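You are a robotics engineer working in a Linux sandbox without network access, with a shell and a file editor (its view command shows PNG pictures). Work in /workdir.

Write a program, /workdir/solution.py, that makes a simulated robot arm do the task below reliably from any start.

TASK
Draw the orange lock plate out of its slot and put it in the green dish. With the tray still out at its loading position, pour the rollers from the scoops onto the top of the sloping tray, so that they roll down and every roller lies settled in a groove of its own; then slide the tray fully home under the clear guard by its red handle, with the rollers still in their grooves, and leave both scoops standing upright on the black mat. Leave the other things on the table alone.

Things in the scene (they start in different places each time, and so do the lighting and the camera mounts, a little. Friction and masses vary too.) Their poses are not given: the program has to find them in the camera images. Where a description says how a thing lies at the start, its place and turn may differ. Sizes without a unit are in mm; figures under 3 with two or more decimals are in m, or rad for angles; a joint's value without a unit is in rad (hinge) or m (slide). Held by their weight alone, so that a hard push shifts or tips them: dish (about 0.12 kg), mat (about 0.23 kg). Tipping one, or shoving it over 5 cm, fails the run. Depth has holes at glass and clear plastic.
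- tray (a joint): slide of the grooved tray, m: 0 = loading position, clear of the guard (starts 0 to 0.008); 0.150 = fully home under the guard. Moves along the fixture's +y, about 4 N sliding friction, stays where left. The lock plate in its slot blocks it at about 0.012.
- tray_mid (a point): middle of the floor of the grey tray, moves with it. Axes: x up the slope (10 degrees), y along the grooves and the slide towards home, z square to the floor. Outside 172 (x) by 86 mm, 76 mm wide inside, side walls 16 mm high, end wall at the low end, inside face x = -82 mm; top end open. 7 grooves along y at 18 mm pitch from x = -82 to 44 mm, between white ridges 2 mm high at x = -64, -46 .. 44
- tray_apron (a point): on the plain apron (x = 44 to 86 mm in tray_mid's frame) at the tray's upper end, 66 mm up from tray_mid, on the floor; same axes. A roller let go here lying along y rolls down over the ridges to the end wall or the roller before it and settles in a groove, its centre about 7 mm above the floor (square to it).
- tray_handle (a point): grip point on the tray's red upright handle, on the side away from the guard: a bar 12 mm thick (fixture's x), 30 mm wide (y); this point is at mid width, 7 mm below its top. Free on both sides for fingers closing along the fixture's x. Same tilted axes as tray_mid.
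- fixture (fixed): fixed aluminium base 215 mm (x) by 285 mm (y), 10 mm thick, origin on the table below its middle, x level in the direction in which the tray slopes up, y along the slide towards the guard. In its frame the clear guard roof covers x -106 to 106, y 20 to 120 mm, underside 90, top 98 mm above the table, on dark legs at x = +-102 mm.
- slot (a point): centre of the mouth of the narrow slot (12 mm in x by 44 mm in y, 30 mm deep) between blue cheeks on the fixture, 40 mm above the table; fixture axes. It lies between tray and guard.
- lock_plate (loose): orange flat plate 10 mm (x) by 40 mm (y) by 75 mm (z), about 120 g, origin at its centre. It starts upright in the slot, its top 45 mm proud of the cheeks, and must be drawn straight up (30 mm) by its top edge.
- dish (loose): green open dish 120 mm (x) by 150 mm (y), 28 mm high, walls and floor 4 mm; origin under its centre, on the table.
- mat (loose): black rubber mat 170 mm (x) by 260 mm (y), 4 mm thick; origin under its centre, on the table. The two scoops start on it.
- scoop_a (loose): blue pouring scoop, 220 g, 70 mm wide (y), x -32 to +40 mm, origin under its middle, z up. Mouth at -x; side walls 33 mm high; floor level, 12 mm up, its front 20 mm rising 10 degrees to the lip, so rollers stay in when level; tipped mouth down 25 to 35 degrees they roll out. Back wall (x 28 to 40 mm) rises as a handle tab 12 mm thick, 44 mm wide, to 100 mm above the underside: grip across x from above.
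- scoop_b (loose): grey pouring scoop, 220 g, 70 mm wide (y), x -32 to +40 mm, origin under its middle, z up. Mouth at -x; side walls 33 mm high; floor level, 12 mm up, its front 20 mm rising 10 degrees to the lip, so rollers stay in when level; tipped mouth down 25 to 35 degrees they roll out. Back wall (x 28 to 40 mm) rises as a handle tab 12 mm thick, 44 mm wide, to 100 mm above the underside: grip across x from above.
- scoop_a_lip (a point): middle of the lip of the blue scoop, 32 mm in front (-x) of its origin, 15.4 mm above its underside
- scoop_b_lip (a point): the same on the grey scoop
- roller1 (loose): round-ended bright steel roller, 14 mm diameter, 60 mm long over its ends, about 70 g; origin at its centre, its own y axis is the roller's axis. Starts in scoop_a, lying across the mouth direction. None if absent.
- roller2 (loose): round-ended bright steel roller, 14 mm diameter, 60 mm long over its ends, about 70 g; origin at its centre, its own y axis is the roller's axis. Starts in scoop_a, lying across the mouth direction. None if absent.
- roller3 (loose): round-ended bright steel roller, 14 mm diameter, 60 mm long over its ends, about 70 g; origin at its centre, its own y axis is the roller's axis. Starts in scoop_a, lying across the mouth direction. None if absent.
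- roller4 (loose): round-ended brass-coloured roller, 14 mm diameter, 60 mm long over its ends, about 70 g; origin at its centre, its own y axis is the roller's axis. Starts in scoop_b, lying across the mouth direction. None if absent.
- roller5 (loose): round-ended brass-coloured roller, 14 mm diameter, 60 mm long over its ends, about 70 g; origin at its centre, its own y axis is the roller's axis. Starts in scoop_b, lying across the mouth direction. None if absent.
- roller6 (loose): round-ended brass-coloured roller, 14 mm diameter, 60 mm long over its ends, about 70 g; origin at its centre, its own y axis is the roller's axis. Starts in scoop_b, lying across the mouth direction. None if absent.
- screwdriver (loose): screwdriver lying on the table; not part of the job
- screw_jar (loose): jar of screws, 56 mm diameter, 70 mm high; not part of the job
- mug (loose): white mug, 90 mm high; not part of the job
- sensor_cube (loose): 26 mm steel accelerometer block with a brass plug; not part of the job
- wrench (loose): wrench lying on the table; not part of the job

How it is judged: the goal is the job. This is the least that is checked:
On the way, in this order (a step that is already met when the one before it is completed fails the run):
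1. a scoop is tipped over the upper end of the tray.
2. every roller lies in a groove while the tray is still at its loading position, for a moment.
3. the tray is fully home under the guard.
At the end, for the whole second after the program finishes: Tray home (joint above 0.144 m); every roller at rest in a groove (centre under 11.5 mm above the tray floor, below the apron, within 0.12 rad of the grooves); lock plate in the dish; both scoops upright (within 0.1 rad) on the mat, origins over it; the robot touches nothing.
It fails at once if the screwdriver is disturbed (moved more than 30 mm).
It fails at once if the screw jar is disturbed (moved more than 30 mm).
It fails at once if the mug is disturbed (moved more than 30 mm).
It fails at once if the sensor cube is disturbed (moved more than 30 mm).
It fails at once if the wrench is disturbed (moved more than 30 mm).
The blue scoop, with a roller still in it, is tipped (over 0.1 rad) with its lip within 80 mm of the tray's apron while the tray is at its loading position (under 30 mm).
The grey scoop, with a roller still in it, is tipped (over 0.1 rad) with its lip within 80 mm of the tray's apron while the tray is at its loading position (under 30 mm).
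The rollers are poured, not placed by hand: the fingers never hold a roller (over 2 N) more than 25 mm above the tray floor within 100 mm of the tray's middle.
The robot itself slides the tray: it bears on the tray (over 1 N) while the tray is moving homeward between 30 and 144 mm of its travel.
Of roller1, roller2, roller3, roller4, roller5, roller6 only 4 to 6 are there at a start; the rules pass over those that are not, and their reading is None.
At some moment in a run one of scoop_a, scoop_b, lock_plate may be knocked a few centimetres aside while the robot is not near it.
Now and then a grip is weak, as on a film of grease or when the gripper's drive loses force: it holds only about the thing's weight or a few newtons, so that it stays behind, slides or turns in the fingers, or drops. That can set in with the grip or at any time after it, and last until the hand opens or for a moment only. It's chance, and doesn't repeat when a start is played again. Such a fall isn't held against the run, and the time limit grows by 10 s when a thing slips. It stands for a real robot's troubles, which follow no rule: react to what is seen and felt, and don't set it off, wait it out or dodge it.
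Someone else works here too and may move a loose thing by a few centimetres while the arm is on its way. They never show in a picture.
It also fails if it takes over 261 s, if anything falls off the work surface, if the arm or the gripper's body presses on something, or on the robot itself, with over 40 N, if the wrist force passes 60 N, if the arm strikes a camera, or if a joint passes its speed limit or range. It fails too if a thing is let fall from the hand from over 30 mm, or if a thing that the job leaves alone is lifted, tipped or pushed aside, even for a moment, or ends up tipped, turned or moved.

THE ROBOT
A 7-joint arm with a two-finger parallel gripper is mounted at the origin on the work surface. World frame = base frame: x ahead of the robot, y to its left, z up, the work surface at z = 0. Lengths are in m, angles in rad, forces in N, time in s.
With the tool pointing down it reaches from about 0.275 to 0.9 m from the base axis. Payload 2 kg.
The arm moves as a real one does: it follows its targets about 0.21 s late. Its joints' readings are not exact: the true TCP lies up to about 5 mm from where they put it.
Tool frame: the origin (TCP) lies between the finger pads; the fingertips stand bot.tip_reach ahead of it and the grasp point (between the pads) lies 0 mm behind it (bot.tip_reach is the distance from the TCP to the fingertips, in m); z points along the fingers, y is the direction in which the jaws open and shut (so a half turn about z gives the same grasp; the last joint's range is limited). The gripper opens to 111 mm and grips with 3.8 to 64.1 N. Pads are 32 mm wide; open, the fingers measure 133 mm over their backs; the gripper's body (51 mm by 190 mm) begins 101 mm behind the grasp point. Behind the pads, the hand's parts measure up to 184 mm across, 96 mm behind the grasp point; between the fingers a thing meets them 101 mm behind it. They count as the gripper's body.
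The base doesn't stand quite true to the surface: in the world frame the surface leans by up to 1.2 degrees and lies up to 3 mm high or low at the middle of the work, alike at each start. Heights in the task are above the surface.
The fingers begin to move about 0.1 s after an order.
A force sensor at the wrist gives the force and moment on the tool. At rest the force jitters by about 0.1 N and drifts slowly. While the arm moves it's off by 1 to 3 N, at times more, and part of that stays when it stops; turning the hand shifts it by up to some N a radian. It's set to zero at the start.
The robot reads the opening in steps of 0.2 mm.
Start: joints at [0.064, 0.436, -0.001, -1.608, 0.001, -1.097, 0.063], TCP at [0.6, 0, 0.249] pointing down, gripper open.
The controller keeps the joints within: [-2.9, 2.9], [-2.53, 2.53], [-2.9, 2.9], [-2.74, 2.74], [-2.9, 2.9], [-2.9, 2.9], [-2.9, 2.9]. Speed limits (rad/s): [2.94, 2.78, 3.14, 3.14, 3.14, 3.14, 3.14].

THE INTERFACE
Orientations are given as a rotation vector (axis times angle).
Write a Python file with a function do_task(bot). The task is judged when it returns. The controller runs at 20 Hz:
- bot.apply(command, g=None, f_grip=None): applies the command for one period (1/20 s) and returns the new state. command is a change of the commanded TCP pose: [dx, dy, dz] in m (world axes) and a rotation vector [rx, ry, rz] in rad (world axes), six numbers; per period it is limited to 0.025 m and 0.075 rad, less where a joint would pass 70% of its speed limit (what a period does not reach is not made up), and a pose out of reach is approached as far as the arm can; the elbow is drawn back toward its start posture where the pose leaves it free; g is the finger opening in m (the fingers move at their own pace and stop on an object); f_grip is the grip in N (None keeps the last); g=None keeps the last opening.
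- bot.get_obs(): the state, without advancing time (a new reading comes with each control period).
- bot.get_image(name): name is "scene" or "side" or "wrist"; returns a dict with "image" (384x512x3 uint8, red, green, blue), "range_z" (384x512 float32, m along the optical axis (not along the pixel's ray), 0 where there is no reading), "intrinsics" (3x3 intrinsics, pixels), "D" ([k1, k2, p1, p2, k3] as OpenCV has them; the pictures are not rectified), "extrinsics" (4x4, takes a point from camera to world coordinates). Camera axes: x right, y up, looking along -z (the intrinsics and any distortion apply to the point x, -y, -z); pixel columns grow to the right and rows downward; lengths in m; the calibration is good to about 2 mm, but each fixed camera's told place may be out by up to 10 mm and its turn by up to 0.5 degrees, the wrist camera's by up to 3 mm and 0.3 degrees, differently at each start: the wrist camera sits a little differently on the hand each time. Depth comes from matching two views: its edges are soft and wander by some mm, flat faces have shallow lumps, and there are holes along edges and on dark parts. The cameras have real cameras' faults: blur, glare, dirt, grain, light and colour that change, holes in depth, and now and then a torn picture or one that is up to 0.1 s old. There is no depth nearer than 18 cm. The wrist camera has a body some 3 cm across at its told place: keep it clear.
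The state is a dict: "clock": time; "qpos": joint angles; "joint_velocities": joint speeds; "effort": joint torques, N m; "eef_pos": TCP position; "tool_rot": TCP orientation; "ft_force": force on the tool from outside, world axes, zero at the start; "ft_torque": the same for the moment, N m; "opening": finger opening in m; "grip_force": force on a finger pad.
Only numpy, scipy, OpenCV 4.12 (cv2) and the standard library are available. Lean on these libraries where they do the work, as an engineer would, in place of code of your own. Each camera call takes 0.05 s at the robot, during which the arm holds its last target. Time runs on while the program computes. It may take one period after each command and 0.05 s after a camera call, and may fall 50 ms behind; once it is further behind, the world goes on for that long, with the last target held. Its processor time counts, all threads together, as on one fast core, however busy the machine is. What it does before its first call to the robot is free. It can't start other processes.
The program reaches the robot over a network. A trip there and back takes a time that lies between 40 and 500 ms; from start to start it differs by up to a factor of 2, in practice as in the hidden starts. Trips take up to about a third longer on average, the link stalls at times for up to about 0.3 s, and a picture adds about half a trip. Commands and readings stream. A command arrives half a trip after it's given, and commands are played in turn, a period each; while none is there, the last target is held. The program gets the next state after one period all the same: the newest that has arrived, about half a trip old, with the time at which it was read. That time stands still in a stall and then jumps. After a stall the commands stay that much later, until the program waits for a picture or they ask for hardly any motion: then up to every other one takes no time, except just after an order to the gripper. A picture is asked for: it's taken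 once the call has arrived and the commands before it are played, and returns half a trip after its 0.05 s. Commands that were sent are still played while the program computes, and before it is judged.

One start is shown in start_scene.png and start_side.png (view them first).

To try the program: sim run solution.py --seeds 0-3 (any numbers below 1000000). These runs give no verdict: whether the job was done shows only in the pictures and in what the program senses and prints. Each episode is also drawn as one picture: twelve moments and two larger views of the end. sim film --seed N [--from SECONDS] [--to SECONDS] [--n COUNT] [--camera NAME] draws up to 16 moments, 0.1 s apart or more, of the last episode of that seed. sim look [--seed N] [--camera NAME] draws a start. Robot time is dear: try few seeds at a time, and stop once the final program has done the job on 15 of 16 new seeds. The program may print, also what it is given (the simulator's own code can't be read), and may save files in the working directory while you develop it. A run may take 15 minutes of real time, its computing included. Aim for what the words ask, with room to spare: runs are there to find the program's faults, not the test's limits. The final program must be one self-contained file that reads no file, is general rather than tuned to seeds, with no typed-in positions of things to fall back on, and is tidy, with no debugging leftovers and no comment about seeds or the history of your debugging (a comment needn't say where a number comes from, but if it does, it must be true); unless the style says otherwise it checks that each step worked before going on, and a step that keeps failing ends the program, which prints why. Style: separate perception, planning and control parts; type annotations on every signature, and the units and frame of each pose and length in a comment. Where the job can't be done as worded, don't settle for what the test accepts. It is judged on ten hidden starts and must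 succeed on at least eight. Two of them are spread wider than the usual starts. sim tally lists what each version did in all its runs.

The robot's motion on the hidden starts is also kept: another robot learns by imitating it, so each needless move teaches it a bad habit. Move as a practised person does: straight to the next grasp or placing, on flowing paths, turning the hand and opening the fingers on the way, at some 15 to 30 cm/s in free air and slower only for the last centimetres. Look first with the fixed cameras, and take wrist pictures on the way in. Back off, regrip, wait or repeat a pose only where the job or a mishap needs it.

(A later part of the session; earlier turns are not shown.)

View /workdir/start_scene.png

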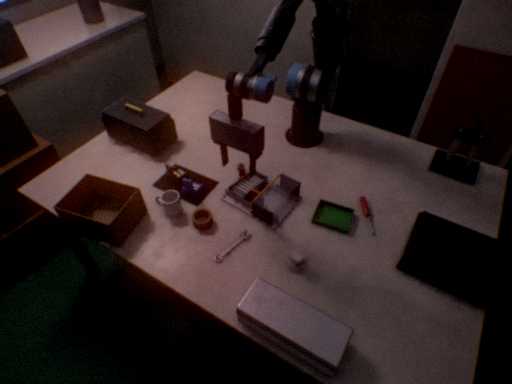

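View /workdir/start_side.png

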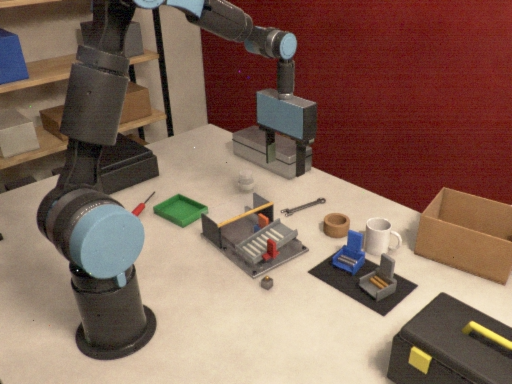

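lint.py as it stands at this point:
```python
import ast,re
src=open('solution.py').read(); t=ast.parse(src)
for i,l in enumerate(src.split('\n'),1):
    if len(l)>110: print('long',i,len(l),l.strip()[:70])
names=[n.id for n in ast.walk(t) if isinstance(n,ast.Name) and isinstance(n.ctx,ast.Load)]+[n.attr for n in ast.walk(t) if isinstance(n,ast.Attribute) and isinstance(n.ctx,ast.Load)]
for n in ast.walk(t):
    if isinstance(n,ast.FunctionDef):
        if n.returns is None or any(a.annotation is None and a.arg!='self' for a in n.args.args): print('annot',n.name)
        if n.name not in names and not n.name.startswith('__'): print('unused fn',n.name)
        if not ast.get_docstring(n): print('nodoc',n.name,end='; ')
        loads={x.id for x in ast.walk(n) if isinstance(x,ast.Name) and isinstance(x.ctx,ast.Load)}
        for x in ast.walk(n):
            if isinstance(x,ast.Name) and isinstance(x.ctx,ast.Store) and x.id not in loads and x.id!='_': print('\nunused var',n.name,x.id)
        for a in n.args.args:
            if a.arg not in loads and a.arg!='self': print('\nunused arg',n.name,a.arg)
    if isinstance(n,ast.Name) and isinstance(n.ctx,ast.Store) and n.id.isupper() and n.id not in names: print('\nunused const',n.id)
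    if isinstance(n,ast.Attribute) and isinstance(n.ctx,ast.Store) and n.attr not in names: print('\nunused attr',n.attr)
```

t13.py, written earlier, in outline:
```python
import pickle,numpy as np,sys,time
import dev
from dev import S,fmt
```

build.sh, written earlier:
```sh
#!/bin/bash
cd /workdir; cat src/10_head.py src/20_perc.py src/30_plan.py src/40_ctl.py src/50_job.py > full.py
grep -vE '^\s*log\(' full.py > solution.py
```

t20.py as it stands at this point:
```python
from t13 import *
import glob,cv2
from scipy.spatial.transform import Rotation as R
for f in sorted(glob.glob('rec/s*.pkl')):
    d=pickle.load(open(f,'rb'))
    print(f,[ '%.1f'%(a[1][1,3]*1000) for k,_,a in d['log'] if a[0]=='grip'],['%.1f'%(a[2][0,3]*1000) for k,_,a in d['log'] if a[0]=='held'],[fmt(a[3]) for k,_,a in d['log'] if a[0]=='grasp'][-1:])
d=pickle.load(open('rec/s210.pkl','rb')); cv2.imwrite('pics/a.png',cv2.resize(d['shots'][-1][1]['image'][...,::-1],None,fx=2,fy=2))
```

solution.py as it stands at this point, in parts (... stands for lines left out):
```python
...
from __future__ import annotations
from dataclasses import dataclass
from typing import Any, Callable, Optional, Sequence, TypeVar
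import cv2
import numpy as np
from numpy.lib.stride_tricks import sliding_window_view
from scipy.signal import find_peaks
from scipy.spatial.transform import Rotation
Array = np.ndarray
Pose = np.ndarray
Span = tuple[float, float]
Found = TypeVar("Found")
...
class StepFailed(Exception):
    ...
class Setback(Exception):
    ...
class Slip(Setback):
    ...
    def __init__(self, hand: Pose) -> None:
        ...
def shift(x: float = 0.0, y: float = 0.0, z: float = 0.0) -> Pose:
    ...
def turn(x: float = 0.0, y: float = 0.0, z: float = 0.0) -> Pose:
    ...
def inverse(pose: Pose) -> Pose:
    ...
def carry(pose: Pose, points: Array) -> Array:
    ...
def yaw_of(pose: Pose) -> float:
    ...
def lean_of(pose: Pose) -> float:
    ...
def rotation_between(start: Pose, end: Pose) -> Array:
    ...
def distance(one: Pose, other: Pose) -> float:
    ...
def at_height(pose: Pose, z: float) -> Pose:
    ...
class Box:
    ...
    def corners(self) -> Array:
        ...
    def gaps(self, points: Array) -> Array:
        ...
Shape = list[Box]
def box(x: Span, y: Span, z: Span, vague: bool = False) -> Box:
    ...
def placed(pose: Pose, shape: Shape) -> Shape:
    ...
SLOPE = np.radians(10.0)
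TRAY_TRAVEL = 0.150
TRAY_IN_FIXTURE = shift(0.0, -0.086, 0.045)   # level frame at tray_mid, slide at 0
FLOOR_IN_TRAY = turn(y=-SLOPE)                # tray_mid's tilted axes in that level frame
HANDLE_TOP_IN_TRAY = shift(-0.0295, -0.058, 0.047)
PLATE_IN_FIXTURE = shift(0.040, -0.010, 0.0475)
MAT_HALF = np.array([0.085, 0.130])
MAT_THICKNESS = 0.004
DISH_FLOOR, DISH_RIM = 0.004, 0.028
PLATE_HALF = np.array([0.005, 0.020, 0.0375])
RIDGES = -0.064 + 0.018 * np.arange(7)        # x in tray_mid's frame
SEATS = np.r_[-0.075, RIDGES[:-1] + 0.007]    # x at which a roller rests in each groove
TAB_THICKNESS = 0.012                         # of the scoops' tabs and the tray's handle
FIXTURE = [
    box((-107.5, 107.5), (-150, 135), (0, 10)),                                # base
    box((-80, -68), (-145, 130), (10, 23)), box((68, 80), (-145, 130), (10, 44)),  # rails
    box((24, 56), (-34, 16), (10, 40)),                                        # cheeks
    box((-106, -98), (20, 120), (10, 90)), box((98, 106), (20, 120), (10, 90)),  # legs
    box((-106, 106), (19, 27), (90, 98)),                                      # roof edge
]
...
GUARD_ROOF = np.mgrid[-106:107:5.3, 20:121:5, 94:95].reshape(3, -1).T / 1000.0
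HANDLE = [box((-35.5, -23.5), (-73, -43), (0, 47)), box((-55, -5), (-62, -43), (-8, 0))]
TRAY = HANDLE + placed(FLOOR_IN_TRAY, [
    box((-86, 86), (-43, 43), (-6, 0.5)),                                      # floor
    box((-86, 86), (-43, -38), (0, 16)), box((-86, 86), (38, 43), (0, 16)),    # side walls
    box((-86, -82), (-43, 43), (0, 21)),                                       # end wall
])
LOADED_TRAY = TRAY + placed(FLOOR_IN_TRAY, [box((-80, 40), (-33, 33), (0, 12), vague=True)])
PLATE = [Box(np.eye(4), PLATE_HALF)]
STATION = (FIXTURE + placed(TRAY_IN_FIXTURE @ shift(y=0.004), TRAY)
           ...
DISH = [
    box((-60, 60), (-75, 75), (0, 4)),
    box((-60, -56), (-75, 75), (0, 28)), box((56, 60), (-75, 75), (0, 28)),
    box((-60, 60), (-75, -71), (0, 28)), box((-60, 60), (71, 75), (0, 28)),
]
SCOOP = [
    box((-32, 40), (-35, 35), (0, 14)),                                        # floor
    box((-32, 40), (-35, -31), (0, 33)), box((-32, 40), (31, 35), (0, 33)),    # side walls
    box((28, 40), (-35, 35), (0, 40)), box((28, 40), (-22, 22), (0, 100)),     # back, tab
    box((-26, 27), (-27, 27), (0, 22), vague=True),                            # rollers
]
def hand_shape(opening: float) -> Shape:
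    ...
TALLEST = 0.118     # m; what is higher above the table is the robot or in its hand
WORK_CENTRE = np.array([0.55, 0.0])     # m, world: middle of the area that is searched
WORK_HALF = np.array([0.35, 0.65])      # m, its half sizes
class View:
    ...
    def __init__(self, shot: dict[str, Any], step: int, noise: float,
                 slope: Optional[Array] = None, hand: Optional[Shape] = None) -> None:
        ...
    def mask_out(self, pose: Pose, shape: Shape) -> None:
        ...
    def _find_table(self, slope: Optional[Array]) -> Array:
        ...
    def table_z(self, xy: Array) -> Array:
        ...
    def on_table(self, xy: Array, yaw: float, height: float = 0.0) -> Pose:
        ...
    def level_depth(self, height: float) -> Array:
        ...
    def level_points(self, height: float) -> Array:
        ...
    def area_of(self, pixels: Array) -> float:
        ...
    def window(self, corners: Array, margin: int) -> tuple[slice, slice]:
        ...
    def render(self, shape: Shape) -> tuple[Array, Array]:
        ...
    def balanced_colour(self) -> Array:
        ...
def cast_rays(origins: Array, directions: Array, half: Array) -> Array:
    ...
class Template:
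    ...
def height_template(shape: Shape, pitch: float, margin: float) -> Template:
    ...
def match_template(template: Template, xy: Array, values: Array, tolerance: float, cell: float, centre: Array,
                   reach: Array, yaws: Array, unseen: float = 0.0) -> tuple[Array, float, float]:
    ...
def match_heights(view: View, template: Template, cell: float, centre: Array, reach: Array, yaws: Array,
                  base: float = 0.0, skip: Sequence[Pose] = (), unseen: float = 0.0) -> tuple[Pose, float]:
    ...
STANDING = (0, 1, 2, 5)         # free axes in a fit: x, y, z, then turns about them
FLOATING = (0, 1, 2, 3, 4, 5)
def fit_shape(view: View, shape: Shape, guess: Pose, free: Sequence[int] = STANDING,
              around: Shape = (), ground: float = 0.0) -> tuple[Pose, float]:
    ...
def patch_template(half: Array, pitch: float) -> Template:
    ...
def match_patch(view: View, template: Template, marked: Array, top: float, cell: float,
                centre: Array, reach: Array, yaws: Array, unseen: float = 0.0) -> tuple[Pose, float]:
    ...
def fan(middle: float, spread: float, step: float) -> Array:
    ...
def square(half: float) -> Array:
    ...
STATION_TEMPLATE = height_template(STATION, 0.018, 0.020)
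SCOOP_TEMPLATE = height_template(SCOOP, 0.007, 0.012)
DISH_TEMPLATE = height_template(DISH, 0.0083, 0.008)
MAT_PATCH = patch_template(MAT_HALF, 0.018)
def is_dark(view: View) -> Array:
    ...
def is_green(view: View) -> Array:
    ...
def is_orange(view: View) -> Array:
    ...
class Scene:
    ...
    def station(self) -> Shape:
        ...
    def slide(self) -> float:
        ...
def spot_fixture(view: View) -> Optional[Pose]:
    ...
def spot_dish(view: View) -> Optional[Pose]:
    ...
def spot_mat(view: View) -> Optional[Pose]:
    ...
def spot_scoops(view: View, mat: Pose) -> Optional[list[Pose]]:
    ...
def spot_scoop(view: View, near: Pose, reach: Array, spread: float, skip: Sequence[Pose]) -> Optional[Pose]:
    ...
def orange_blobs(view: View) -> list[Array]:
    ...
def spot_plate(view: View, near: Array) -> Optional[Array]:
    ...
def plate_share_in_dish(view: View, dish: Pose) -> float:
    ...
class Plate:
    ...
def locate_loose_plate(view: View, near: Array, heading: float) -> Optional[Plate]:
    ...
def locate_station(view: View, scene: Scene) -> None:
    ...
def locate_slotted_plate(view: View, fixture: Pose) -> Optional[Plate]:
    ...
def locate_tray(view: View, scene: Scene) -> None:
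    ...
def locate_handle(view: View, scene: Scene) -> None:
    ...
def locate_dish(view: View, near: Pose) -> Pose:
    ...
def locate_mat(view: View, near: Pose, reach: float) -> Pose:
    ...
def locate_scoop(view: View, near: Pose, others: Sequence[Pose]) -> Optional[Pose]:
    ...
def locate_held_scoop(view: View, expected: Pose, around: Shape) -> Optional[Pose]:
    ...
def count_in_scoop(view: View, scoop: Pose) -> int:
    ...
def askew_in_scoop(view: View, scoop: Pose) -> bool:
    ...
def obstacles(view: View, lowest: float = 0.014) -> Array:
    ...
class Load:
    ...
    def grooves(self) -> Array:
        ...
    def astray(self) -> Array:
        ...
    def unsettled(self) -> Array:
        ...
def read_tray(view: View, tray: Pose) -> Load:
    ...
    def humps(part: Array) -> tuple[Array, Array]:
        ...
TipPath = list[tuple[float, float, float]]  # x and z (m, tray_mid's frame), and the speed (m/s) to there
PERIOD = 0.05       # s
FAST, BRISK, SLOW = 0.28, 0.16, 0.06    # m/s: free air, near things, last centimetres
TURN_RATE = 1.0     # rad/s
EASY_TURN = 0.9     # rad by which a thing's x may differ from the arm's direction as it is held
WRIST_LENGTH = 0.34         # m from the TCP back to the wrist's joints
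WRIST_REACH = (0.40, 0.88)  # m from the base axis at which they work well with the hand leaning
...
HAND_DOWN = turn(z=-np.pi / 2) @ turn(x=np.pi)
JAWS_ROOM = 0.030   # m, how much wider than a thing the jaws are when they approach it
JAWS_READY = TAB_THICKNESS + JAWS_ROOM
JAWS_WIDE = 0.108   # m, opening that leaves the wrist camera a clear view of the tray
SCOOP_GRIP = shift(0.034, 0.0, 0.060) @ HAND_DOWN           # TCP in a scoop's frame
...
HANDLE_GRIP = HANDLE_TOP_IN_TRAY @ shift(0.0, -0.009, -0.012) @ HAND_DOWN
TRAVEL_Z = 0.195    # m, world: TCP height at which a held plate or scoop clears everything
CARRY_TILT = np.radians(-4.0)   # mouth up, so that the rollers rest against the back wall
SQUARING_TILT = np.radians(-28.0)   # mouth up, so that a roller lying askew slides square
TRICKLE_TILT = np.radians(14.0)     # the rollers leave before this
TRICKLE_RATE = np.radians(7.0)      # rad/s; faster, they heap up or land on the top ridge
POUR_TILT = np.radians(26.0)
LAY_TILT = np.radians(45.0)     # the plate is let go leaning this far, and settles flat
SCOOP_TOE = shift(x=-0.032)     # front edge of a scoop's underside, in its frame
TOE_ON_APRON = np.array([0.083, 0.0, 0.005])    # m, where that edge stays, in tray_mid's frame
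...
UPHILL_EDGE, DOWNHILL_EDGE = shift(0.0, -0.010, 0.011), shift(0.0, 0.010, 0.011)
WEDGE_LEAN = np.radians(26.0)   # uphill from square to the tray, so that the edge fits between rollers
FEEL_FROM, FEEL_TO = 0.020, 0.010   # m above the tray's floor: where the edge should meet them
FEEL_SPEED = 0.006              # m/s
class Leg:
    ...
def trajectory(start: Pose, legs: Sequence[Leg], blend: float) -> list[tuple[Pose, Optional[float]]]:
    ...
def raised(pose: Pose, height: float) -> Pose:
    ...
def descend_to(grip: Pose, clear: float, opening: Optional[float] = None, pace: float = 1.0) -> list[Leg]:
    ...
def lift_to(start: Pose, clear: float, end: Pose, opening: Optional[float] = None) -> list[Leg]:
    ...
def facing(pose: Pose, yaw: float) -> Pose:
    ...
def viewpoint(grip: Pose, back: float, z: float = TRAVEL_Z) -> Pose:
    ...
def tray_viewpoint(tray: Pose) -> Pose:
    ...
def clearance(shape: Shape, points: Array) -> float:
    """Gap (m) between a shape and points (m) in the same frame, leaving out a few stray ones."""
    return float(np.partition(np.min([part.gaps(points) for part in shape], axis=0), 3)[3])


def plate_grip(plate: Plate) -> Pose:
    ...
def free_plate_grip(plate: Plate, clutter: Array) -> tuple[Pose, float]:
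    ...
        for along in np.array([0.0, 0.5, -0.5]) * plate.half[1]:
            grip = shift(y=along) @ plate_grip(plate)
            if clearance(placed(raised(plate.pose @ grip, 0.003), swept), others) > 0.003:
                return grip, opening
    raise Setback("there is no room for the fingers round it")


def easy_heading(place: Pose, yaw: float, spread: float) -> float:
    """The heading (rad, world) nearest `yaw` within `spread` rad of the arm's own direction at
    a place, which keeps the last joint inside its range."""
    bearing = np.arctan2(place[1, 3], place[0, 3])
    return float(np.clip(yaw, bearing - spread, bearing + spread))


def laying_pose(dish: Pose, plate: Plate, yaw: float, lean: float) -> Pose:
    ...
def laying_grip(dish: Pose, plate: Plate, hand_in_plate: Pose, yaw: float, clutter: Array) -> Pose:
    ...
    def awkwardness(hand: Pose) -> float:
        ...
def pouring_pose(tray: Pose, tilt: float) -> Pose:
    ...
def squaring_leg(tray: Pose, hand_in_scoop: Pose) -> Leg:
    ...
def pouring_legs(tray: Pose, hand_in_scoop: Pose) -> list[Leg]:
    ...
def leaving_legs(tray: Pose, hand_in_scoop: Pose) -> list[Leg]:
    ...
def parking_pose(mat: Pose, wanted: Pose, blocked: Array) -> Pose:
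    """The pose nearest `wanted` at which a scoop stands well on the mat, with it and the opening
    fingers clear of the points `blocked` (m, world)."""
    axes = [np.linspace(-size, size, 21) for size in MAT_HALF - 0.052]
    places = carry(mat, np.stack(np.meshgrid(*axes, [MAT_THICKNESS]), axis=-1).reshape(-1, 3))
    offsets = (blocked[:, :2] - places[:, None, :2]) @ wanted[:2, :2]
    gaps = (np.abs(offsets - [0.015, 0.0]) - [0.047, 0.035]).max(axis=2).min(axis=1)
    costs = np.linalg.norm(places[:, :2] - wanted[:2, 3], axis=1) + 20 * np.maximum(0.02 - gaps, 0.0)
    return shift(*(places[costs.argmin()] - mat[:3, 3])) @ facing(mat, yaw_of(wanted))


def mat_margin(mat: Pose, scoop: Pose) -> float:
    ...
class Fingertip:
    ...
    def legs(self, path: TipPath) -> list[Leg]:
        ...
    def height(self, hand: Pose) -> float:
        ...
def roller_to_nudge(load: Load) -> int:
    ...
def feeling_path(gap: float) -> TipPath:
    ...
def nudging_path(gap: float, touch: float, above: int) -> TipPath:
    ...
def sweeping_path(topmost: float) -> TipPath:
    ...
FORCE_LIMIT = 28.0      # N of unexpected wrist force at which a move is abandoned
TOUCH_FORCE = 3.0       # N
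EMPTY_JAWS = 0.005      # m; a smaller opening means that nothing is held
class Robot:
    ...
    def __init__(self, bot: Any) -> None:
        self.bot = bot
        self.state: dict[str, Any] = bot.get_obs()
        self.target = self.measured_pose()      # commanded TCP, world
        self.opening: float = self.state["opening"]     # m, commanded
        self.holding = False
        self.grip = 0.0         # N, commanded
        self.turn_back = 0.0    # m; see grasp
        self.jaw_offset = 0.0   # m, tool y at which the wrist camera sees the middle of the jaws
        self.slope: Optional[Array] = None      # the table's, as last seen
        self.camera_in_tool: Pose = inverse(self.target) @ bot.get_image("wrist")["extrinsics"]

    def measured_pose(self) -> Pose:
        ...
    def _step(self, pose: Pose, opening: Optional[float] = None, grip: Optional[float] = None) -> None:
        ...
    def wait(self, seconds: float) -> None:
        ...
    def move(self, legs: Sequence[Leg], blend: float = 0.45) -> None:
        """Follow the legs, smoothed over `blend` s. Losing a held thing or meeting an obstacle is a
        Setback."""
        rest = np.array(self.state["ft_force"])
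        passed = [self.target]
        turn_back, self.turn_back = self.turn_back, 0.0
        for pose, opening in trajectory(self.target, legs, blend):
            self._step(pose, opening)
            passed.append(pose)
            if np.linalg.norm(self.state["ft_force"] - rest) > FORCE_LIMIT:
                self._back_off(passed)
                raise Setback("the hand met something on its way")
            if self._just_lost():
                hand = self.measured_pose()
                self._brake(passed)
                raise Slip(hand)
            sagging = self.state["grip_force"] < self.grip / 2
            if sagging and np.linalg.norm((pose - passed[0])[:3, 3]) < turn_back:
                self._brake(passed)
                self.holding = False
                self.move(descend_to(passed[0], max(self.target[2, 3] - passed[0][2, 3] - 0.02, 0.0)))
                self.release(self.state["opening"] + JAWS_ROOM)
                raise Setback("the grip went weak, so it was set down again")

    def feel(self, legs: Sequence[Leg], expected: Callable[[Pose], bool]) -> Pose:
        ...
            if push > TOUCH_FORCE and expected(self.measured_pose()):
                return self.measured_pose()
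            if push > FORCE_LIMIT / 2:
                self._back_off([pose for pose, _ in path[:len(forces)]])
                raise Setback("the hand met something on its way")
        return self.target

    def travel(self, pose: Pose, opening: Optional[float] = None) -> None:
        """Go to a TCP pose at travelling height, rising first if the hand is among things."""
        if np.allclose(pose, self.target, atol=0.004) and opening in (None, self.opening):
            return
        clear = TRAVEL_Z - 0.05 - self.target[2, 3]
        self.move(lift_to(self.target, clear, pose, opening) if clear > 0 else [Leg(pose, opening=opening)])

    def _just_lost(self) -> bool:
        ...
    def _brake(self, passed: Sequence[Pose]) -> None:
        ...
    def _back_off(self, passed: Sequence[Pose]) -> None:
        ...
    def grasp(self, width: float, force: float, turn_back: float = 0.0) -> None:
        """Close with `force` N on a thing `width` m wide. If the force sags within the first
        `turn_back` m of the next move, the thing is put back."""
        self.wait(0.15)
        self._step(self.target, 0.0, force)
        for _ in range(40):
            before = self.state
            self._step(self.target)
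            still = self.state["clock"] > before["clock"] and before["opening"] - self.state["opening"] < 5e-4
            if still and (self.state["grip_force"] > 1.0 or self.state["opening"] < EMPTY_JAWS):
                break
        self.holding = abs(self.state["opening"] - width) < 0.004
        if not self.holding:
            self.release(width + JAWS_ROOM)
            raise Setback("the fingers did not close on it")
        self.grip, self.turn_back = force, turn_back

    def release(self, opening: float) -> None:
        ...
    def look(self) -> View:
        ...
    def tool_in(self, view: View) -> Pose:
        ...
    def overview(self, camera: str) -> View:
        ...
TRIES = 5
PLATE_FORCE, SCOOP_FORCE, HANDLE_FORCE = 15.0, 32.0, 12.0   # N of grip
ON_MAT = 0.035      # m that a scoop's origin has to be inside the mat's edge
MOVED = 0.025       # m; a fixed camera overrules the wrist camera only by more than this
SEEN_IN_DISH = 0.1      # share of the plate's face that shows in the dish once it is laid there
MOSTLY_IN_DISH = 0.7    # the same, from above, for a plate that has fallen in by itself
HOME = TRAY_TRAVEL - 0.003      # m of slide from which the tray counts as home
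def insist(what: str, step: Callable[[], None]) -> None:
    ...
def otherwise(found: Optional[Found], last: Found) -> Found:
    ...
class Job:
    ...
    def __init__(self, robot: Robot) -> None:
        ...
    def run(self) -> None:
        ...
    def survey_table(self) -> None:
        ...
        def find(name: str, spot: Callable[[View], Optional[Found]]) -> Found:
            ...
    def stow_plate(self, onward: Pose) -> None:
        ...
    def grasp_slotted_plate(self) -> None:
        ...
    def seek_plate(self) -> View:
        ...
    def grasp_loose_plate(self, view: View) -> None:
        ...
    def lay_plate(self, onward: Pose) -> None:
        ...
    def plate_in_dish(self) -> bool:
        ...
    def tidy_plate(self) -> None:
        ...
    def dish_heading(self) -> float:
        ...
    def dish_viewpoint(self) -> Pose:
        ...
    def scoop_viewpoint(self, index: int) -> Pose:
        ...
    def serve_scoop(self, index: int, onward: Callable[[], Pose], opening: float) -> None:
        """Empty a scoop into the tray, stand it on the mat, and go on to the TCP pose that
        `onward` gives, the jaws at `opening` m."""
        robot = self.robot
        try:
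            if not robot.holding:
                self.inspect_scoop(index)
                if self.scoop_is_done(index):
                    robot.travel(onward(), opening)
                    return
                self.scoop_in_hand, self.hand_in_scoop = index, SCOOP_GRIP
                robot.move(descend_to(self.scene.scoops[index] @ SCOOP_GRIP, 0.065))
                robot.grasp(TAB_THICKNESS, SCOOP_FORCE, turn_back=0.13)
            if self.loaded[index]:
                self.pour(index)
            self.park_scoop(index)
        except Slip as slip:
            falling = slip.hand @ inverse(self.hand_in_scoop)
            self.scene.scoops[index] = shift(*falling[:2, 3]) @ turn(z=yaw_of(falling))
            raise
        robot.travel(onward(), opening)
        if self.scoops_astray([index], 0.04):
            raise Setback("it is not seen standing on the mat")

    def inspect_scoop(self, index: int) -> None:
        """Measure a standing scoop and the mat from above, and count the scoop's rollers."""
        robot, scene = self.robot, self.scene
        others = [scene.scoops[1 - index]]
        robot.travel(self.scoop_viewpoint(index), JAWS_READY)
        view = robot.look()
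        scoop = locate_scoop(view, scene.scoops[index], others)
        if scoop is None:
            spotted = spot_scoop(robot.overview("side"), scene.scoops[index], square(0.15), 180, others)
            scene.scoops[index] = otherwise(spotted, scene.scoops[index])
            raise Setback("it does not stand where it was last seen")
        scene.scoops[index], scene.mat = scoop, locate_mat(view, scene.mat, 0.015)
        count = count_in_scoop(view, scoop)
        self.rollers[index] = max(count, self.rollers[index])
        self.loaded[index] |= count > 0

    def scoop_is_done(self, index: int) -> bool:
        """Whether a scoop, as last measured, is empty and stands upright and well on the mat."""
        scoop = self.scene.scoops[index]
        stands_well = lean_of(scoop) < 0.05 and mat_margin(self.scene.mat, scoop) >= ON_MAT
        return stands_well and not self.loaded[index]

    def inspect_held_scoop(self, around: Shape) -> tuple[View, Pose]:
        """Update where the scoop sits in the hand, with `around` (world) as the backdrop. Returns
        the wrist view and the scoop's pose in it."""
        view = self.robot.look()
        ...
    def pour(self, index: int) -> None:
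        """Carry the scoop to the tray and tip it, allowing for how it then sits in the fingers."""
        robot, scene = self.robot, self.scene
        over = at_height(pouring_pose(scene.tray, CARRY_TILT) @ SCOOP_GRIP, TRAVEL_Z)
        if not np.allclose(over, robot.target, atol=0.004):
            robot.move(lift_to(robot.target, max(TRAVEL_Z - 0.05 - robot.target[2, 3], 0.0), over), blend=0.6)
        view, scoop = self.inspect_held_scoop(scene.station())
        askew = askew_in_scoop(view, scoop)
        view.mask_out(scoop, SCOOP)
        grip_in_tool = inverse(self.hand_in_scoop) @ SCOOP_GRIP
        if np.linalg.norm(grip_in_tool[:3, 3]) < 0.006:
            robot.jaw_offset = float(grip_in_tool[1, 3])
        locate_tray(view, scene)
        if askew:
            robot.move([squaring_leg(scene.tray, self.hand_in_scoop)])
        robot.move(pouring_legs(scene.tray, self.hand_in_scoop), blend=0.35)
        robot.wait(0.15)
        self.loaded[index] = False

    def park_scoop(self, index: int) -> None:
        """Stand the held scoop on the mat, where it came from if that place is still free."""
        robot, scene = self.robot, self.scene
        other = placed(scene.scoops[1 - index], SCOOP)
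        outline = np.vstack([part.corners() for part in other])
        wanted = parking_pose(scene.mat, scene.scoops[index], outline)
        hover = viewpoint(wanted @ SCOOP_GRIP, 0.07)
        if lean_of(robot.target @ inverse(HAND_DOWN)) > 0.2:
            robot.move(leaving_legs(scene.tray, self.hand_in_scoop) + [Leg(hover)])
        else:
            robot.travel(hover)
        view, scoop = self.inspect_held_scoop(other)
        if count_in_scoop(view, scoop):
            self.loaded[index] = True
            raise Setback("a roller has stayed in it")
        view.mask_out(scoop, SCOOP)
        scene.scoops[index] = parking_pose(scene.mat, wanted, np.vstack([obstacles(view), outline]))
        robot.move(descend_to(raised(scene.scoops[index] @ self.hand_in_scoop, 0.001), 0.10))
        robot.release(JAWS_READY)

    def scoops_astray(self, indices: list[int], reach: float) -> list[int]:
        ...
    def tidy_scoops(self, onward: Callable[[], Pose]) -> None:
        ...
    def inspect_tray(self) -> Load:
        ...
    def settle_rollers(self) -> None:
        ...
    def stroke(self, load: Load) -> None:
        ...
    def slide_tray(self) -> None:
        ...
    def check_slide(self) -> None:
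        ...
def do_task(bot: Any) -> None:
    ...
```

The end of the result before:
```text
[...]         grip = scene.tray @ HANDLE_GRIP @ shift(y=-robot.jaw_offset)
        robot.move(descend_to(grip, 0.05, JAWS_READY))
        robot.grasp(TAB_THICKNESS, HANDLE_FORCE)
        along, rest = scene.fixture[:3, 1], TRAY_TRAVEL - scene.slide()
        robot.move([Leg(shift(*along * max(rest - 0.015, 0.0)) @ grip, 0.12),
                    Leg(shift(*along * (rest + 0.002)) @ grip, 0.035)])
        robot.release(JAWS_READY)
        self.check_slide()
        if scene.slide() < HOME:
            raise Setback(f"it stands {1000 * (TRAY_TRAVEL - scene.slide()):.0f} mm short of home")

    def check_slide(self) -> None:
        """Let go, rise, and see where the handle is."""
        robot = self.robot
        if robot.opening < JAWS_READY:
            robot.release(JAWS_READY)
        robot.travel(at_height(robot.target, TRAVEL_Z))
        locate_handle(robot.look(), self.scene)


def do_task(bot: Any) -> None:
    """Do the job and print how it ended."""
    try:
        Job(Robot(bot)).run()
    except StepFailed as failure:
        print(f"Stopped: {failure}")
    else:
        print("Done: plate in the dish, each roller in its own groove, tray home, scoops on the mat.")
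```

```bash
cd /workdir && md5sum solution.py && : > final.txt && sim run solution.py --seeds 300-303 2>&1 | tee -a final.txt | sed 's/(forces smoothed.*limit)//' | grep -v printed
```

```text
29af7594b7e908686024ddade7adc342  solution.py
seed 300: ran (55.05 s, 1.57 s of it while the program computed)
  peaks : {'wrist_N': 13.6, 'joint_speed': 0.47}; upsets: ['dish was moved 15 mm at 7.1 s']
    Done: plate in the dish, each roller in its own groove, tray home, scoops on the mat.
seed 301: ran (58.53 s, 1.48 s of it while the program computed)
  peaks : {'wrist_N': 21.12, 'joint_speed': 0.45}; upsets: ['dish was moved 23 mm at 6.8 s']
    Done: plate in the dish, each roller in its own groove, tray home, scoops on the mat.
seed 302: ran (56.98 s, 1.22 s of it while the program computed)
  peaks : {'wrist_N': 21.83, 'joint_speed': 0.47}; upsets: ['dish was moved 35 mm at 7.0 s']
    Done: plate in the dish, each roller in its own groove, tray home, scoops on the mat.
seed 303: ran (57.55 s, 1.4 s of it while the program computed)
  peaks : {'wrist_N': 24.45, 'joint_speed': 0.56}; upsets: ['lock_plate knocked at 46.1 s']
    Done: plate in the dish, each roller in its own groove, tray home, scoops on the mat.
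seed 300 drawn, picture: /workdir/pics/film_77_300.png
seed 301 drawn, picture: /workdir/pics/film_77_301.png
seed 302 drawn, picture: /workdir/pics/film_77_302.png
seed 303 drawn, picture: /workdir/pics/film_77_303.png
4 run
```

```bash
cd /workdir && for r in 304-307 308-311; do sim run solution.py --seeds $r 2>&1 | tee -a final.txt | sed 's/(forces smoothed.*limit)//' | grep -vE "printed|drawn"; done
```

```text
seed 304: ran (61.72 s, 1.36 s of it while the program computed)
  peaks : {'wrist_N': 14.0, 'joint_speed': 0.48}
    Done: plate in the dish, each roller in its own groove, tray home, scoops on the mat.
seed 305: ran (67.94 s, 2.12 s of it while the program computed)
  peaks : {'wrist_N': 11.49, 'joint_speed': 0.6}; upsets: ['dish was moved 32 mm at 4.3 s', 'scoop_a knocked at 28.5 s']
    empty the first scoop: it is not seen standing on the mat
    Done: plate in the dish, each roller in its own groove, tray home, scoops on the mat.
seed 306: ran (57.46 s, 1.41 s of it while the program computed)
  peaks : {'wrist_N': 27.89, 'joint_speed': 0.44}; upsets: ['dish was moved 31 mm at 4.2 s']
    Done: plate in the dish, each roller in its own groove, tray home, scoops on the mat.
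seed 307: ran (57.58 s, 1.56 s of it while the program computed)
  peaks : {'wrist_N': 20.82, 'joint_speed': 0.47}
    Done: plate in the dish, each roller in its own groove, tray home, scoops on the mat.
4 run
seed 308: ran (66.25 s, 1.65 s of it while the program computed)
  peaks : {'wrist_N': 18.5, 'joint_speed': 0.48}; upsets: ['dish was moved 21 mm at 7.3 s', 'scoop_b knocked at 41.9 s']
    empty the second scoop: it is not seen standing on the mat
    Done: plate in the dish, each roller in its own groove, tray home, scoops on the mat.
seed 309: ran (61.55 s, 1.91 s of it while the program computed)
  peaks : {'wrist_N': 18.93, 'joint_speed': 0.63}; upsets: ['scoop_a knocked at 32.6 s']
    empty the second scoop: the grip went weak, so it was set down again
    Done: plate in the dish, each roller in its own groove, tray home, scoops on the mat.
seed 310: ran (57.86 s, 1.56 s of it while the program computed)
  peaks : {'wrist_N': 21.09, 'joint_speed': 0.63}
    Done: plate in the dish, each roller in its own groove, tray home, scoops on the mat.
seed 311: ran (58.18 s, 1.64 s of it while the program computed)
  peaks : {'wrist_N': 24.4, 'joint_speed': 0.61}; upsets: ['scoop_b knocked at 29.2 s']
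    Done: plate in the dish, each roller in its own groove, tray home, scoops on the mat.
4 run
```

```bash
cd /workdir && sim run solution.py --seeds 312-315 2>&1 | tee -a final.txt | sed 's/(forces smoothed.*limit)//' | grep -vE "printed|drawn"; python3 - <<'P'
import cv2,re,numpy as np
fs=re.findall(r'seed (\d+) drawn, picture: (\S+)',open('final.txt').read())
T=[]
for s,f in fs:
    im=cv2.imread(f)[675:]; a=np.hstack([im[130:420,20:430],im[130:420,740:1130]]).copy(); cv2.putText(a,s,(5,25),0,.9,(255,0,255),2); T.append(a)
for k in (0,1): cv2.imwrite(f'pics/end{k}.png',np.vstack([np.hstack(T[8*k+i:8*k+i+2]) for i in range(0,8,2)]))
P
```

View /workdir/pics/end0.png

View /workdir/pics/end1.png

```text
seed 312: ran (73.65 s, 1.87 s of it while the program computed)
  peaks : {'wrist_N': 16.72, 'joint_speed': 0.63}; upsets: ['dish was moved 31 mm at 8.0 s', 'scoop_a knocked at 28.1 s']
    empty the first scoop: it is not seen standing on the mat
    empty the first scoop: it is not seen standing on the mat
    Done: plate in the dish, each roller in its own groove, tray home, scoops on the mat.
seed 313: ran (55.27 s, 1.71 s of it while the program computed)
  peaks : {'wrist_N': 20.68, 'joint_speed': 0.48}; upsets: ['dish was moved 16 mm at 6.9 s', 'lock_plate knocked at 44.1 s']
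    Done: plate in the dish, each roller in its own groove, tray home, scoops on the mat.
seed 314: ran (69.7 s, 1.27 s of it while the program computed)
  peaks : {'wrist_N': 15.13, 'joint_speed': 0.48}; upsets: ['dish was moved 18 mm at 6.9 s', 'scoop_b knocked at 32.9 s']
    Done: plate in the dish, each roller in its own groove, tray home, scoops on the mat.
seed 315: stopped at 52.40 s: the force at the wrist passed 60 N (52.4 s, 1.38 s of it while the program computed)
  peaks : {'wrist_N': 65.75, 'joint_speed': 0.62}; upsets: ['scoop_b knocked at 48.5 s']
4 run
```

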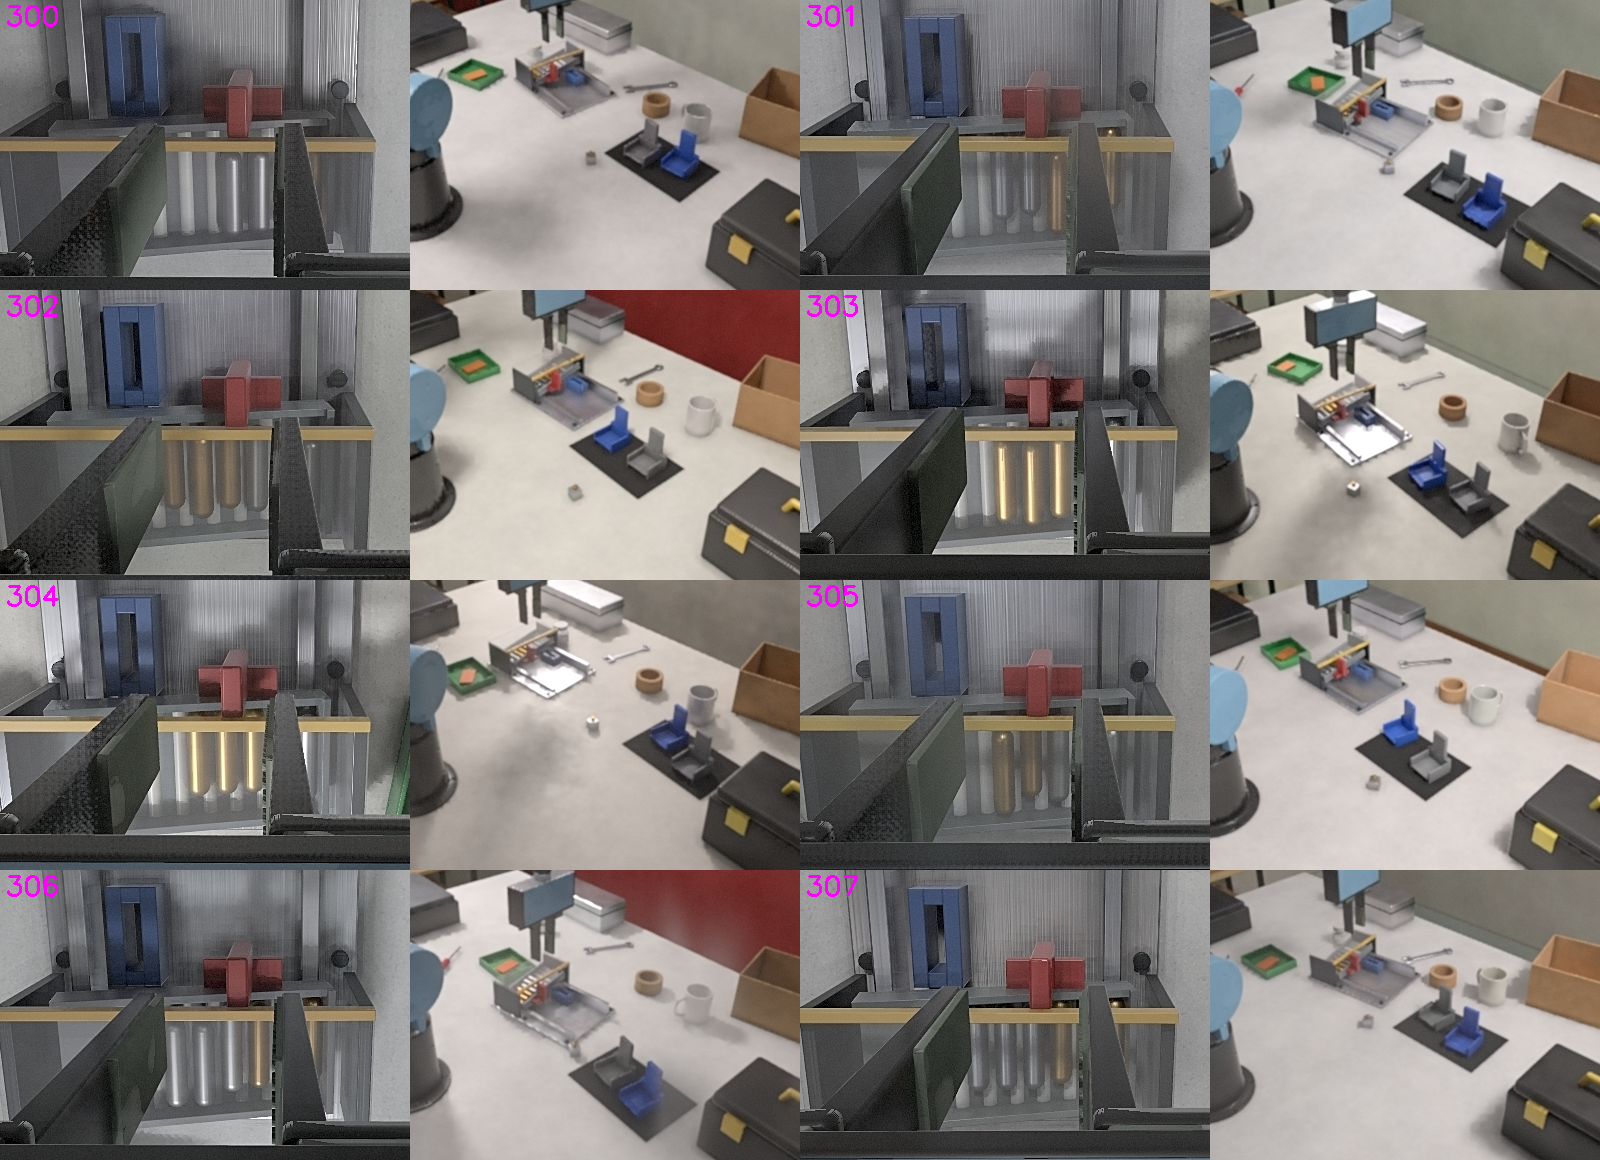

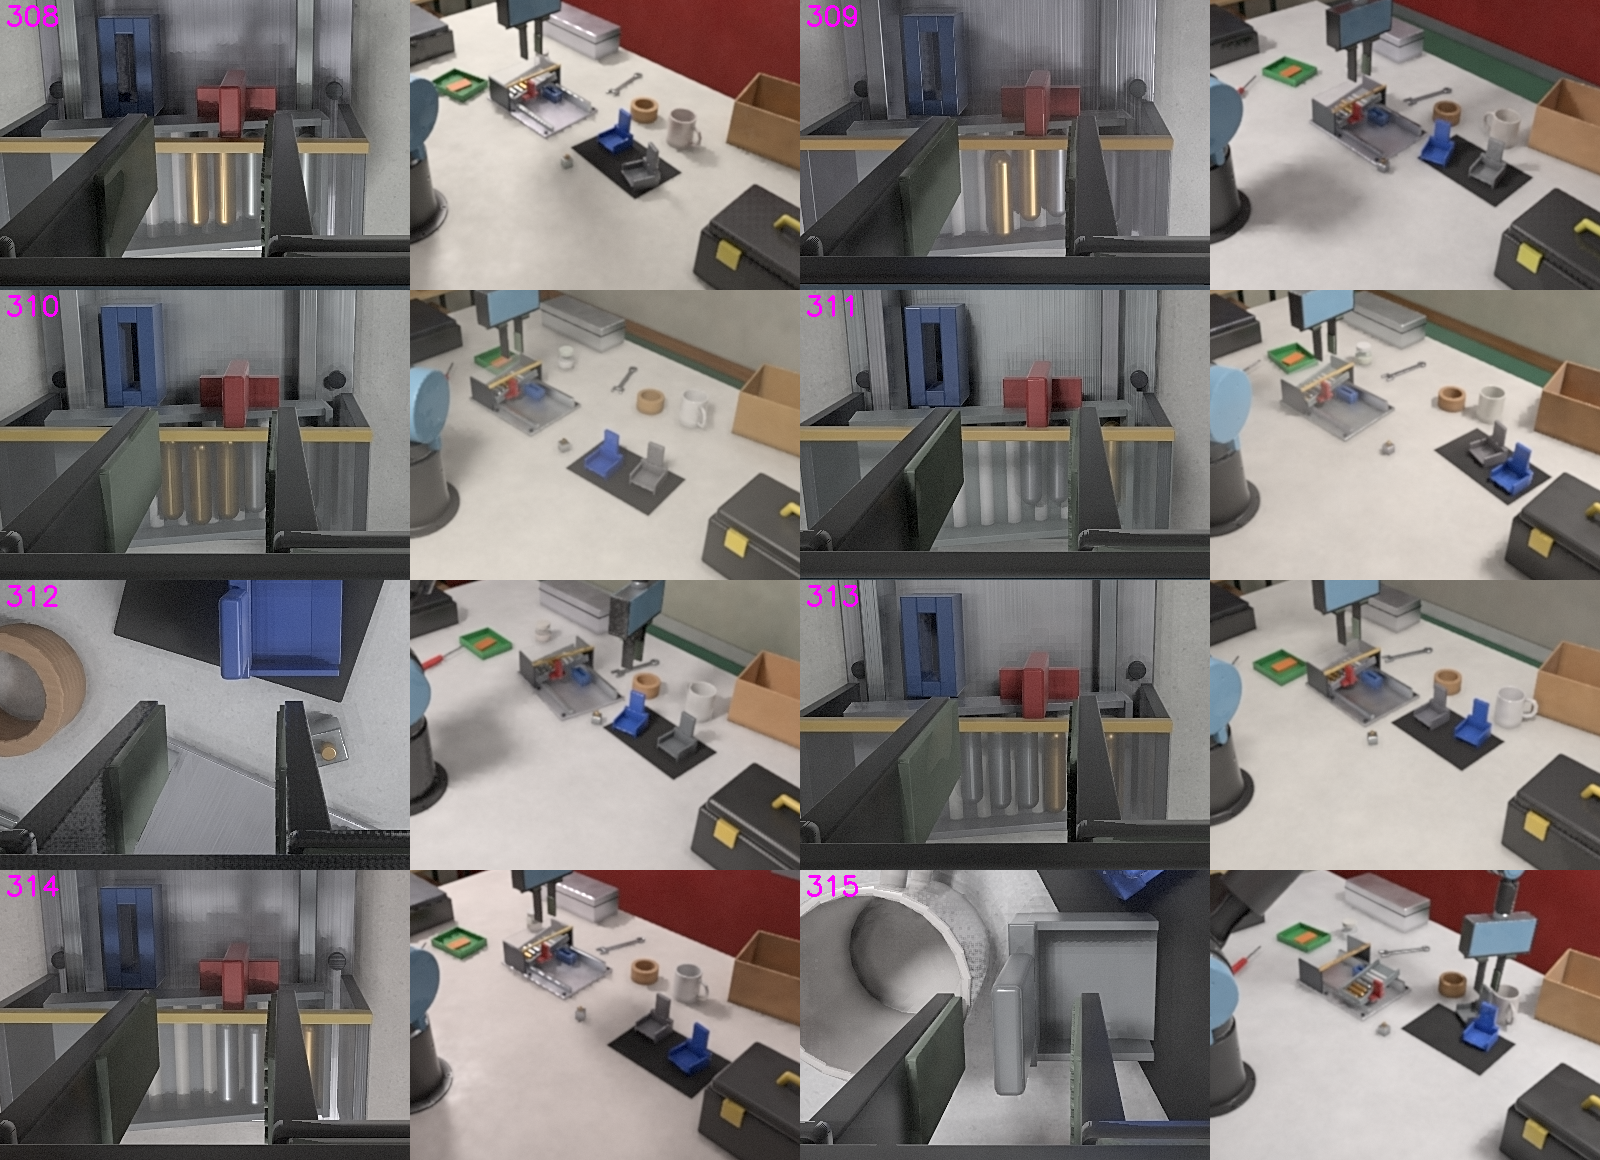

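```bash
cd /workdir && cp solution.py solution_v15of16.py && cp final.txt final_a.txt && python3 - <<'P'
def sub(f,pairs):
    t=open(f).read()
    for a,b in pairs:
        assert t.count(a)==1,(f,a,t.count(a))
        t=t.replace(a,b)
    open(f,'w').write(t)
sub('src/30_plan.py',[
('''def easy_heading(''','''def free_scoop_grip(scoop: Pose, clutter: Array) -> tuple[Pose, float]:
    """TCP in a scoop's frame, and the opening (m) to come down with, such that the fingers miss the
    points `clutter` (m, world). Where room is short they open less, or take only the tab's top."""
    others = clutter[np.min([part.gaps(clutter) for part in placed(scoop, SCOOP)], axis=0) > 0.006]
    for higher, opening, room in ((0.0, JAWS_READY, 0.006), (0.0, TAB_THICKNESS + 0.011, 0.004),
                                  (0.044, TAB_THICKNESS + 0.011, 0.0)):
        grip = shift(z=higher) @ SCOOP_GRIP
        log(' room',clearance(placed(scoop @ grip, hand_shape(opening)), others))
        if clearance(placed(scoop @ grip, hand_shape(opening)), others) > room:
            return grip, opening
    raise Setback("there is no room for the fingers round its tab")


def carrying_z(hand_in_scoop: Pose) -> float:
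    """World z (m) of the TCP at which a held scoop clears everything, however low it hangs."""
    return TRAVEL_Z + max(float(hand_in_scoop[2, 3] - SCOOP_GRIP[2, 3]) - 0.006, 0.0)


def easy_heading('''),
('''    return float(np.partition(np.min([part.gaps(points) for part in shape], axis=0), 3)[3])
''','''    gaps = np.sort(np.min([part.gaps(points) for part in shape], axis=0))
    return float(gaps[3]) if len(gaps) > 3 else np.inf
'''),
("MAT_HALF - 0.052","MAT_HALF - 0.060"),
])
sub('src/40_ctl.py',[
('''    def travel(self, pose: Pose, opening: Optional[float] = None) -> None:
        """Go to a TCP pose at travelling height, rising first if the hand is among things."""''',
'''    def travel(self, pose: Pose, opening: Optional[float] = None, safe_z: float = TRAVEL_Z,
               blend: float = 0.45) -> None:
        """Go to a TCP pose (world), rising first if the hand is well below the world height `safe_z` (m)."""'''),
('''        clear = TRAVEL_Z - 0.05 - self.target[2, 3]
        self.move(lift_to(self.target, clear, pose, opening) if clear > 0 else [Leg(pose, opening=opening)])
''','''        clear = safe_z - 0.05 - self.target[2, 3]
        legs = lift_to(self.target, clear, pose, opening) if clear > 0 else [Leg(pose, opening=opening)]
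        self.move(legs, blend)
'''),
])
sub('src/50_job.py',[
("                self.inspect_scoop(index)\n","                view = self.inspect_scoop(index)\n"),
('''                self.scoop_in_hand, self.hand_in_scoop = index, SCOOP_GRIP
                robot.move(descend_to(self.scene.scoops[index] @ SCOOP_GRIP, 0.065))
                robot.grasp(TAB_THICKNESS, SCOOP_FORCE, turn_back=0.13)
''','''                self.grasp_scoop(index, view)
'''),
('''    def inspect_scoop(self, index: int) -> None:
        """Measure a standing scoop and the mat from above, and count the scoop's rollers."""''','''    def inspect_scoop(self, index: int) -> View:
        """Measure a standing scoop and the mat, and count the scoop's rollers. Returns the wrist view."""'''),
('''        self.loaded[index] |= count > 0
''','''        self.loaded[index] |= count > 0
        return view

    def grasp_scoop(self, index: int, view: View) -> None:
        """Take a scoop by its tab, keeping the fingers off whatever the wrist view shows beside it."""
        scoop = self.scene.scoops[index]
        self.scoop_in_hand = index
        self.hand_in_scoop, opening = free_scoop_grip(scoop, obstacles(view))
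        pace = 1.0 if opening == JAWS_READY else 0.5
        self.robot.move(descend_to(scoop @ self.hand_in_scoop, 0.065, opening, pace))
        self.robot.grasp(TAB_THICKNESS, SCOOP_FORCE, turn_back=0.13)
'''),
('''        over = at_height(pouring_pose(scene.tray, CARRY_TILT) @ SCOOP_GRIP, TRAVEL_Z)
        if not np.allclose(over, robot.target, atol=0.004):
            robot.move(lift_to(robot.target, max(TRAVEL_Z - 0.05 - robot.target[2, 3], 0.0), over), blend=0.6)
''','''        z = carrying_z(self.hand_in_scoop)
        robot.travel(at_height(pouring_pose(scene.tray, CARRY_TILT) @ SCOOP_GRIP, z), safe_z=z, blend=0.6)
'''),
('''        hover = viewpoint(wanted @ SCOOP_GRIP, 0.07)
''','''        hover = viewpoint(wanted @ SCOOP_GRIP, 0.07, carrying_z(self.hand_in_scoop))
'''),
("            robot.travel(hover)\n","            robot.travel(hover, safe_z=hover[2, 3])\n"),
])
sub('src/40_ctl.py',[
('''        self.lost''','') if False else ('''        self.wait(0.15)
        self._step(self.target, 0.0, force)''','''        self.wait(0.15)
        self.opened = self.opening
        self._step(self.target, 0.0, force)'''),
("            self.release(width + JAWS_ROOM)\n","            self.release(self.opened)\n"),
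('''self.release(self.state["opening"] + JAWS_ROOM)''',"self.release(self.opened)"),
("        self.holding = False\n        self.grip = 0.0 ","        self.opened = self.opening  # m, before the last grasp\n        self.holding = False\n        self.grip = 0.0 "),
])
P
./build.sh; python3 lint.py; echo; cat > t22.py <<'P'
from t13 import *
import glob
for f in sorted(glob.glob('rec/s*.pkl')):
    d=pickle.load(open(f,'rb')); out=[]
    for k,_,a in d['log']:
        if a[0]=='scoop' and a[2]>.8:
            L=[]; S.log=lambda *a:L.append(round(a[1]*1000))
            try: S.free_scoop_grip(a[3],S.obstacles(wv(d,k-1)))
            except S.Setback: L.append('X')
            out.append(L)
    print(f[4:-4],out,end='; ')
P
python3 t22.py
```

```text
unused fn do_task
nodoc __init__; nodoc __init__; nodoc __init__; 
s1 [[37], [57]]; s10 [[51], [60]]; s11 [[61], [57]]; s12 [[50], [20], [58]]; s13 [[62], [56]]; s14 [[52], [67]]; s15 [[59], [39]]; s16 []; s17 []; s18 [[51], [36]]; s19 [[50], [50], [55]]; s2 [[57], [59]]; s20 [[62]]; s21 [[67], [67]]; s210 [[67], [68], [8]]; s22 [[66]]; s23 []; s24 [[49], [25]]; s25 [[22], [38]]; s26 []; s27 [[19], [76], [75], [21]]; s3 [[55], [69]]; s4 [[55], [53]]; s5 [[60], [63]]; s6 [[70], [60]]; s7 [[69], [79]]; s8 [[63], [57]]; s9 [[44], [58]];
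```

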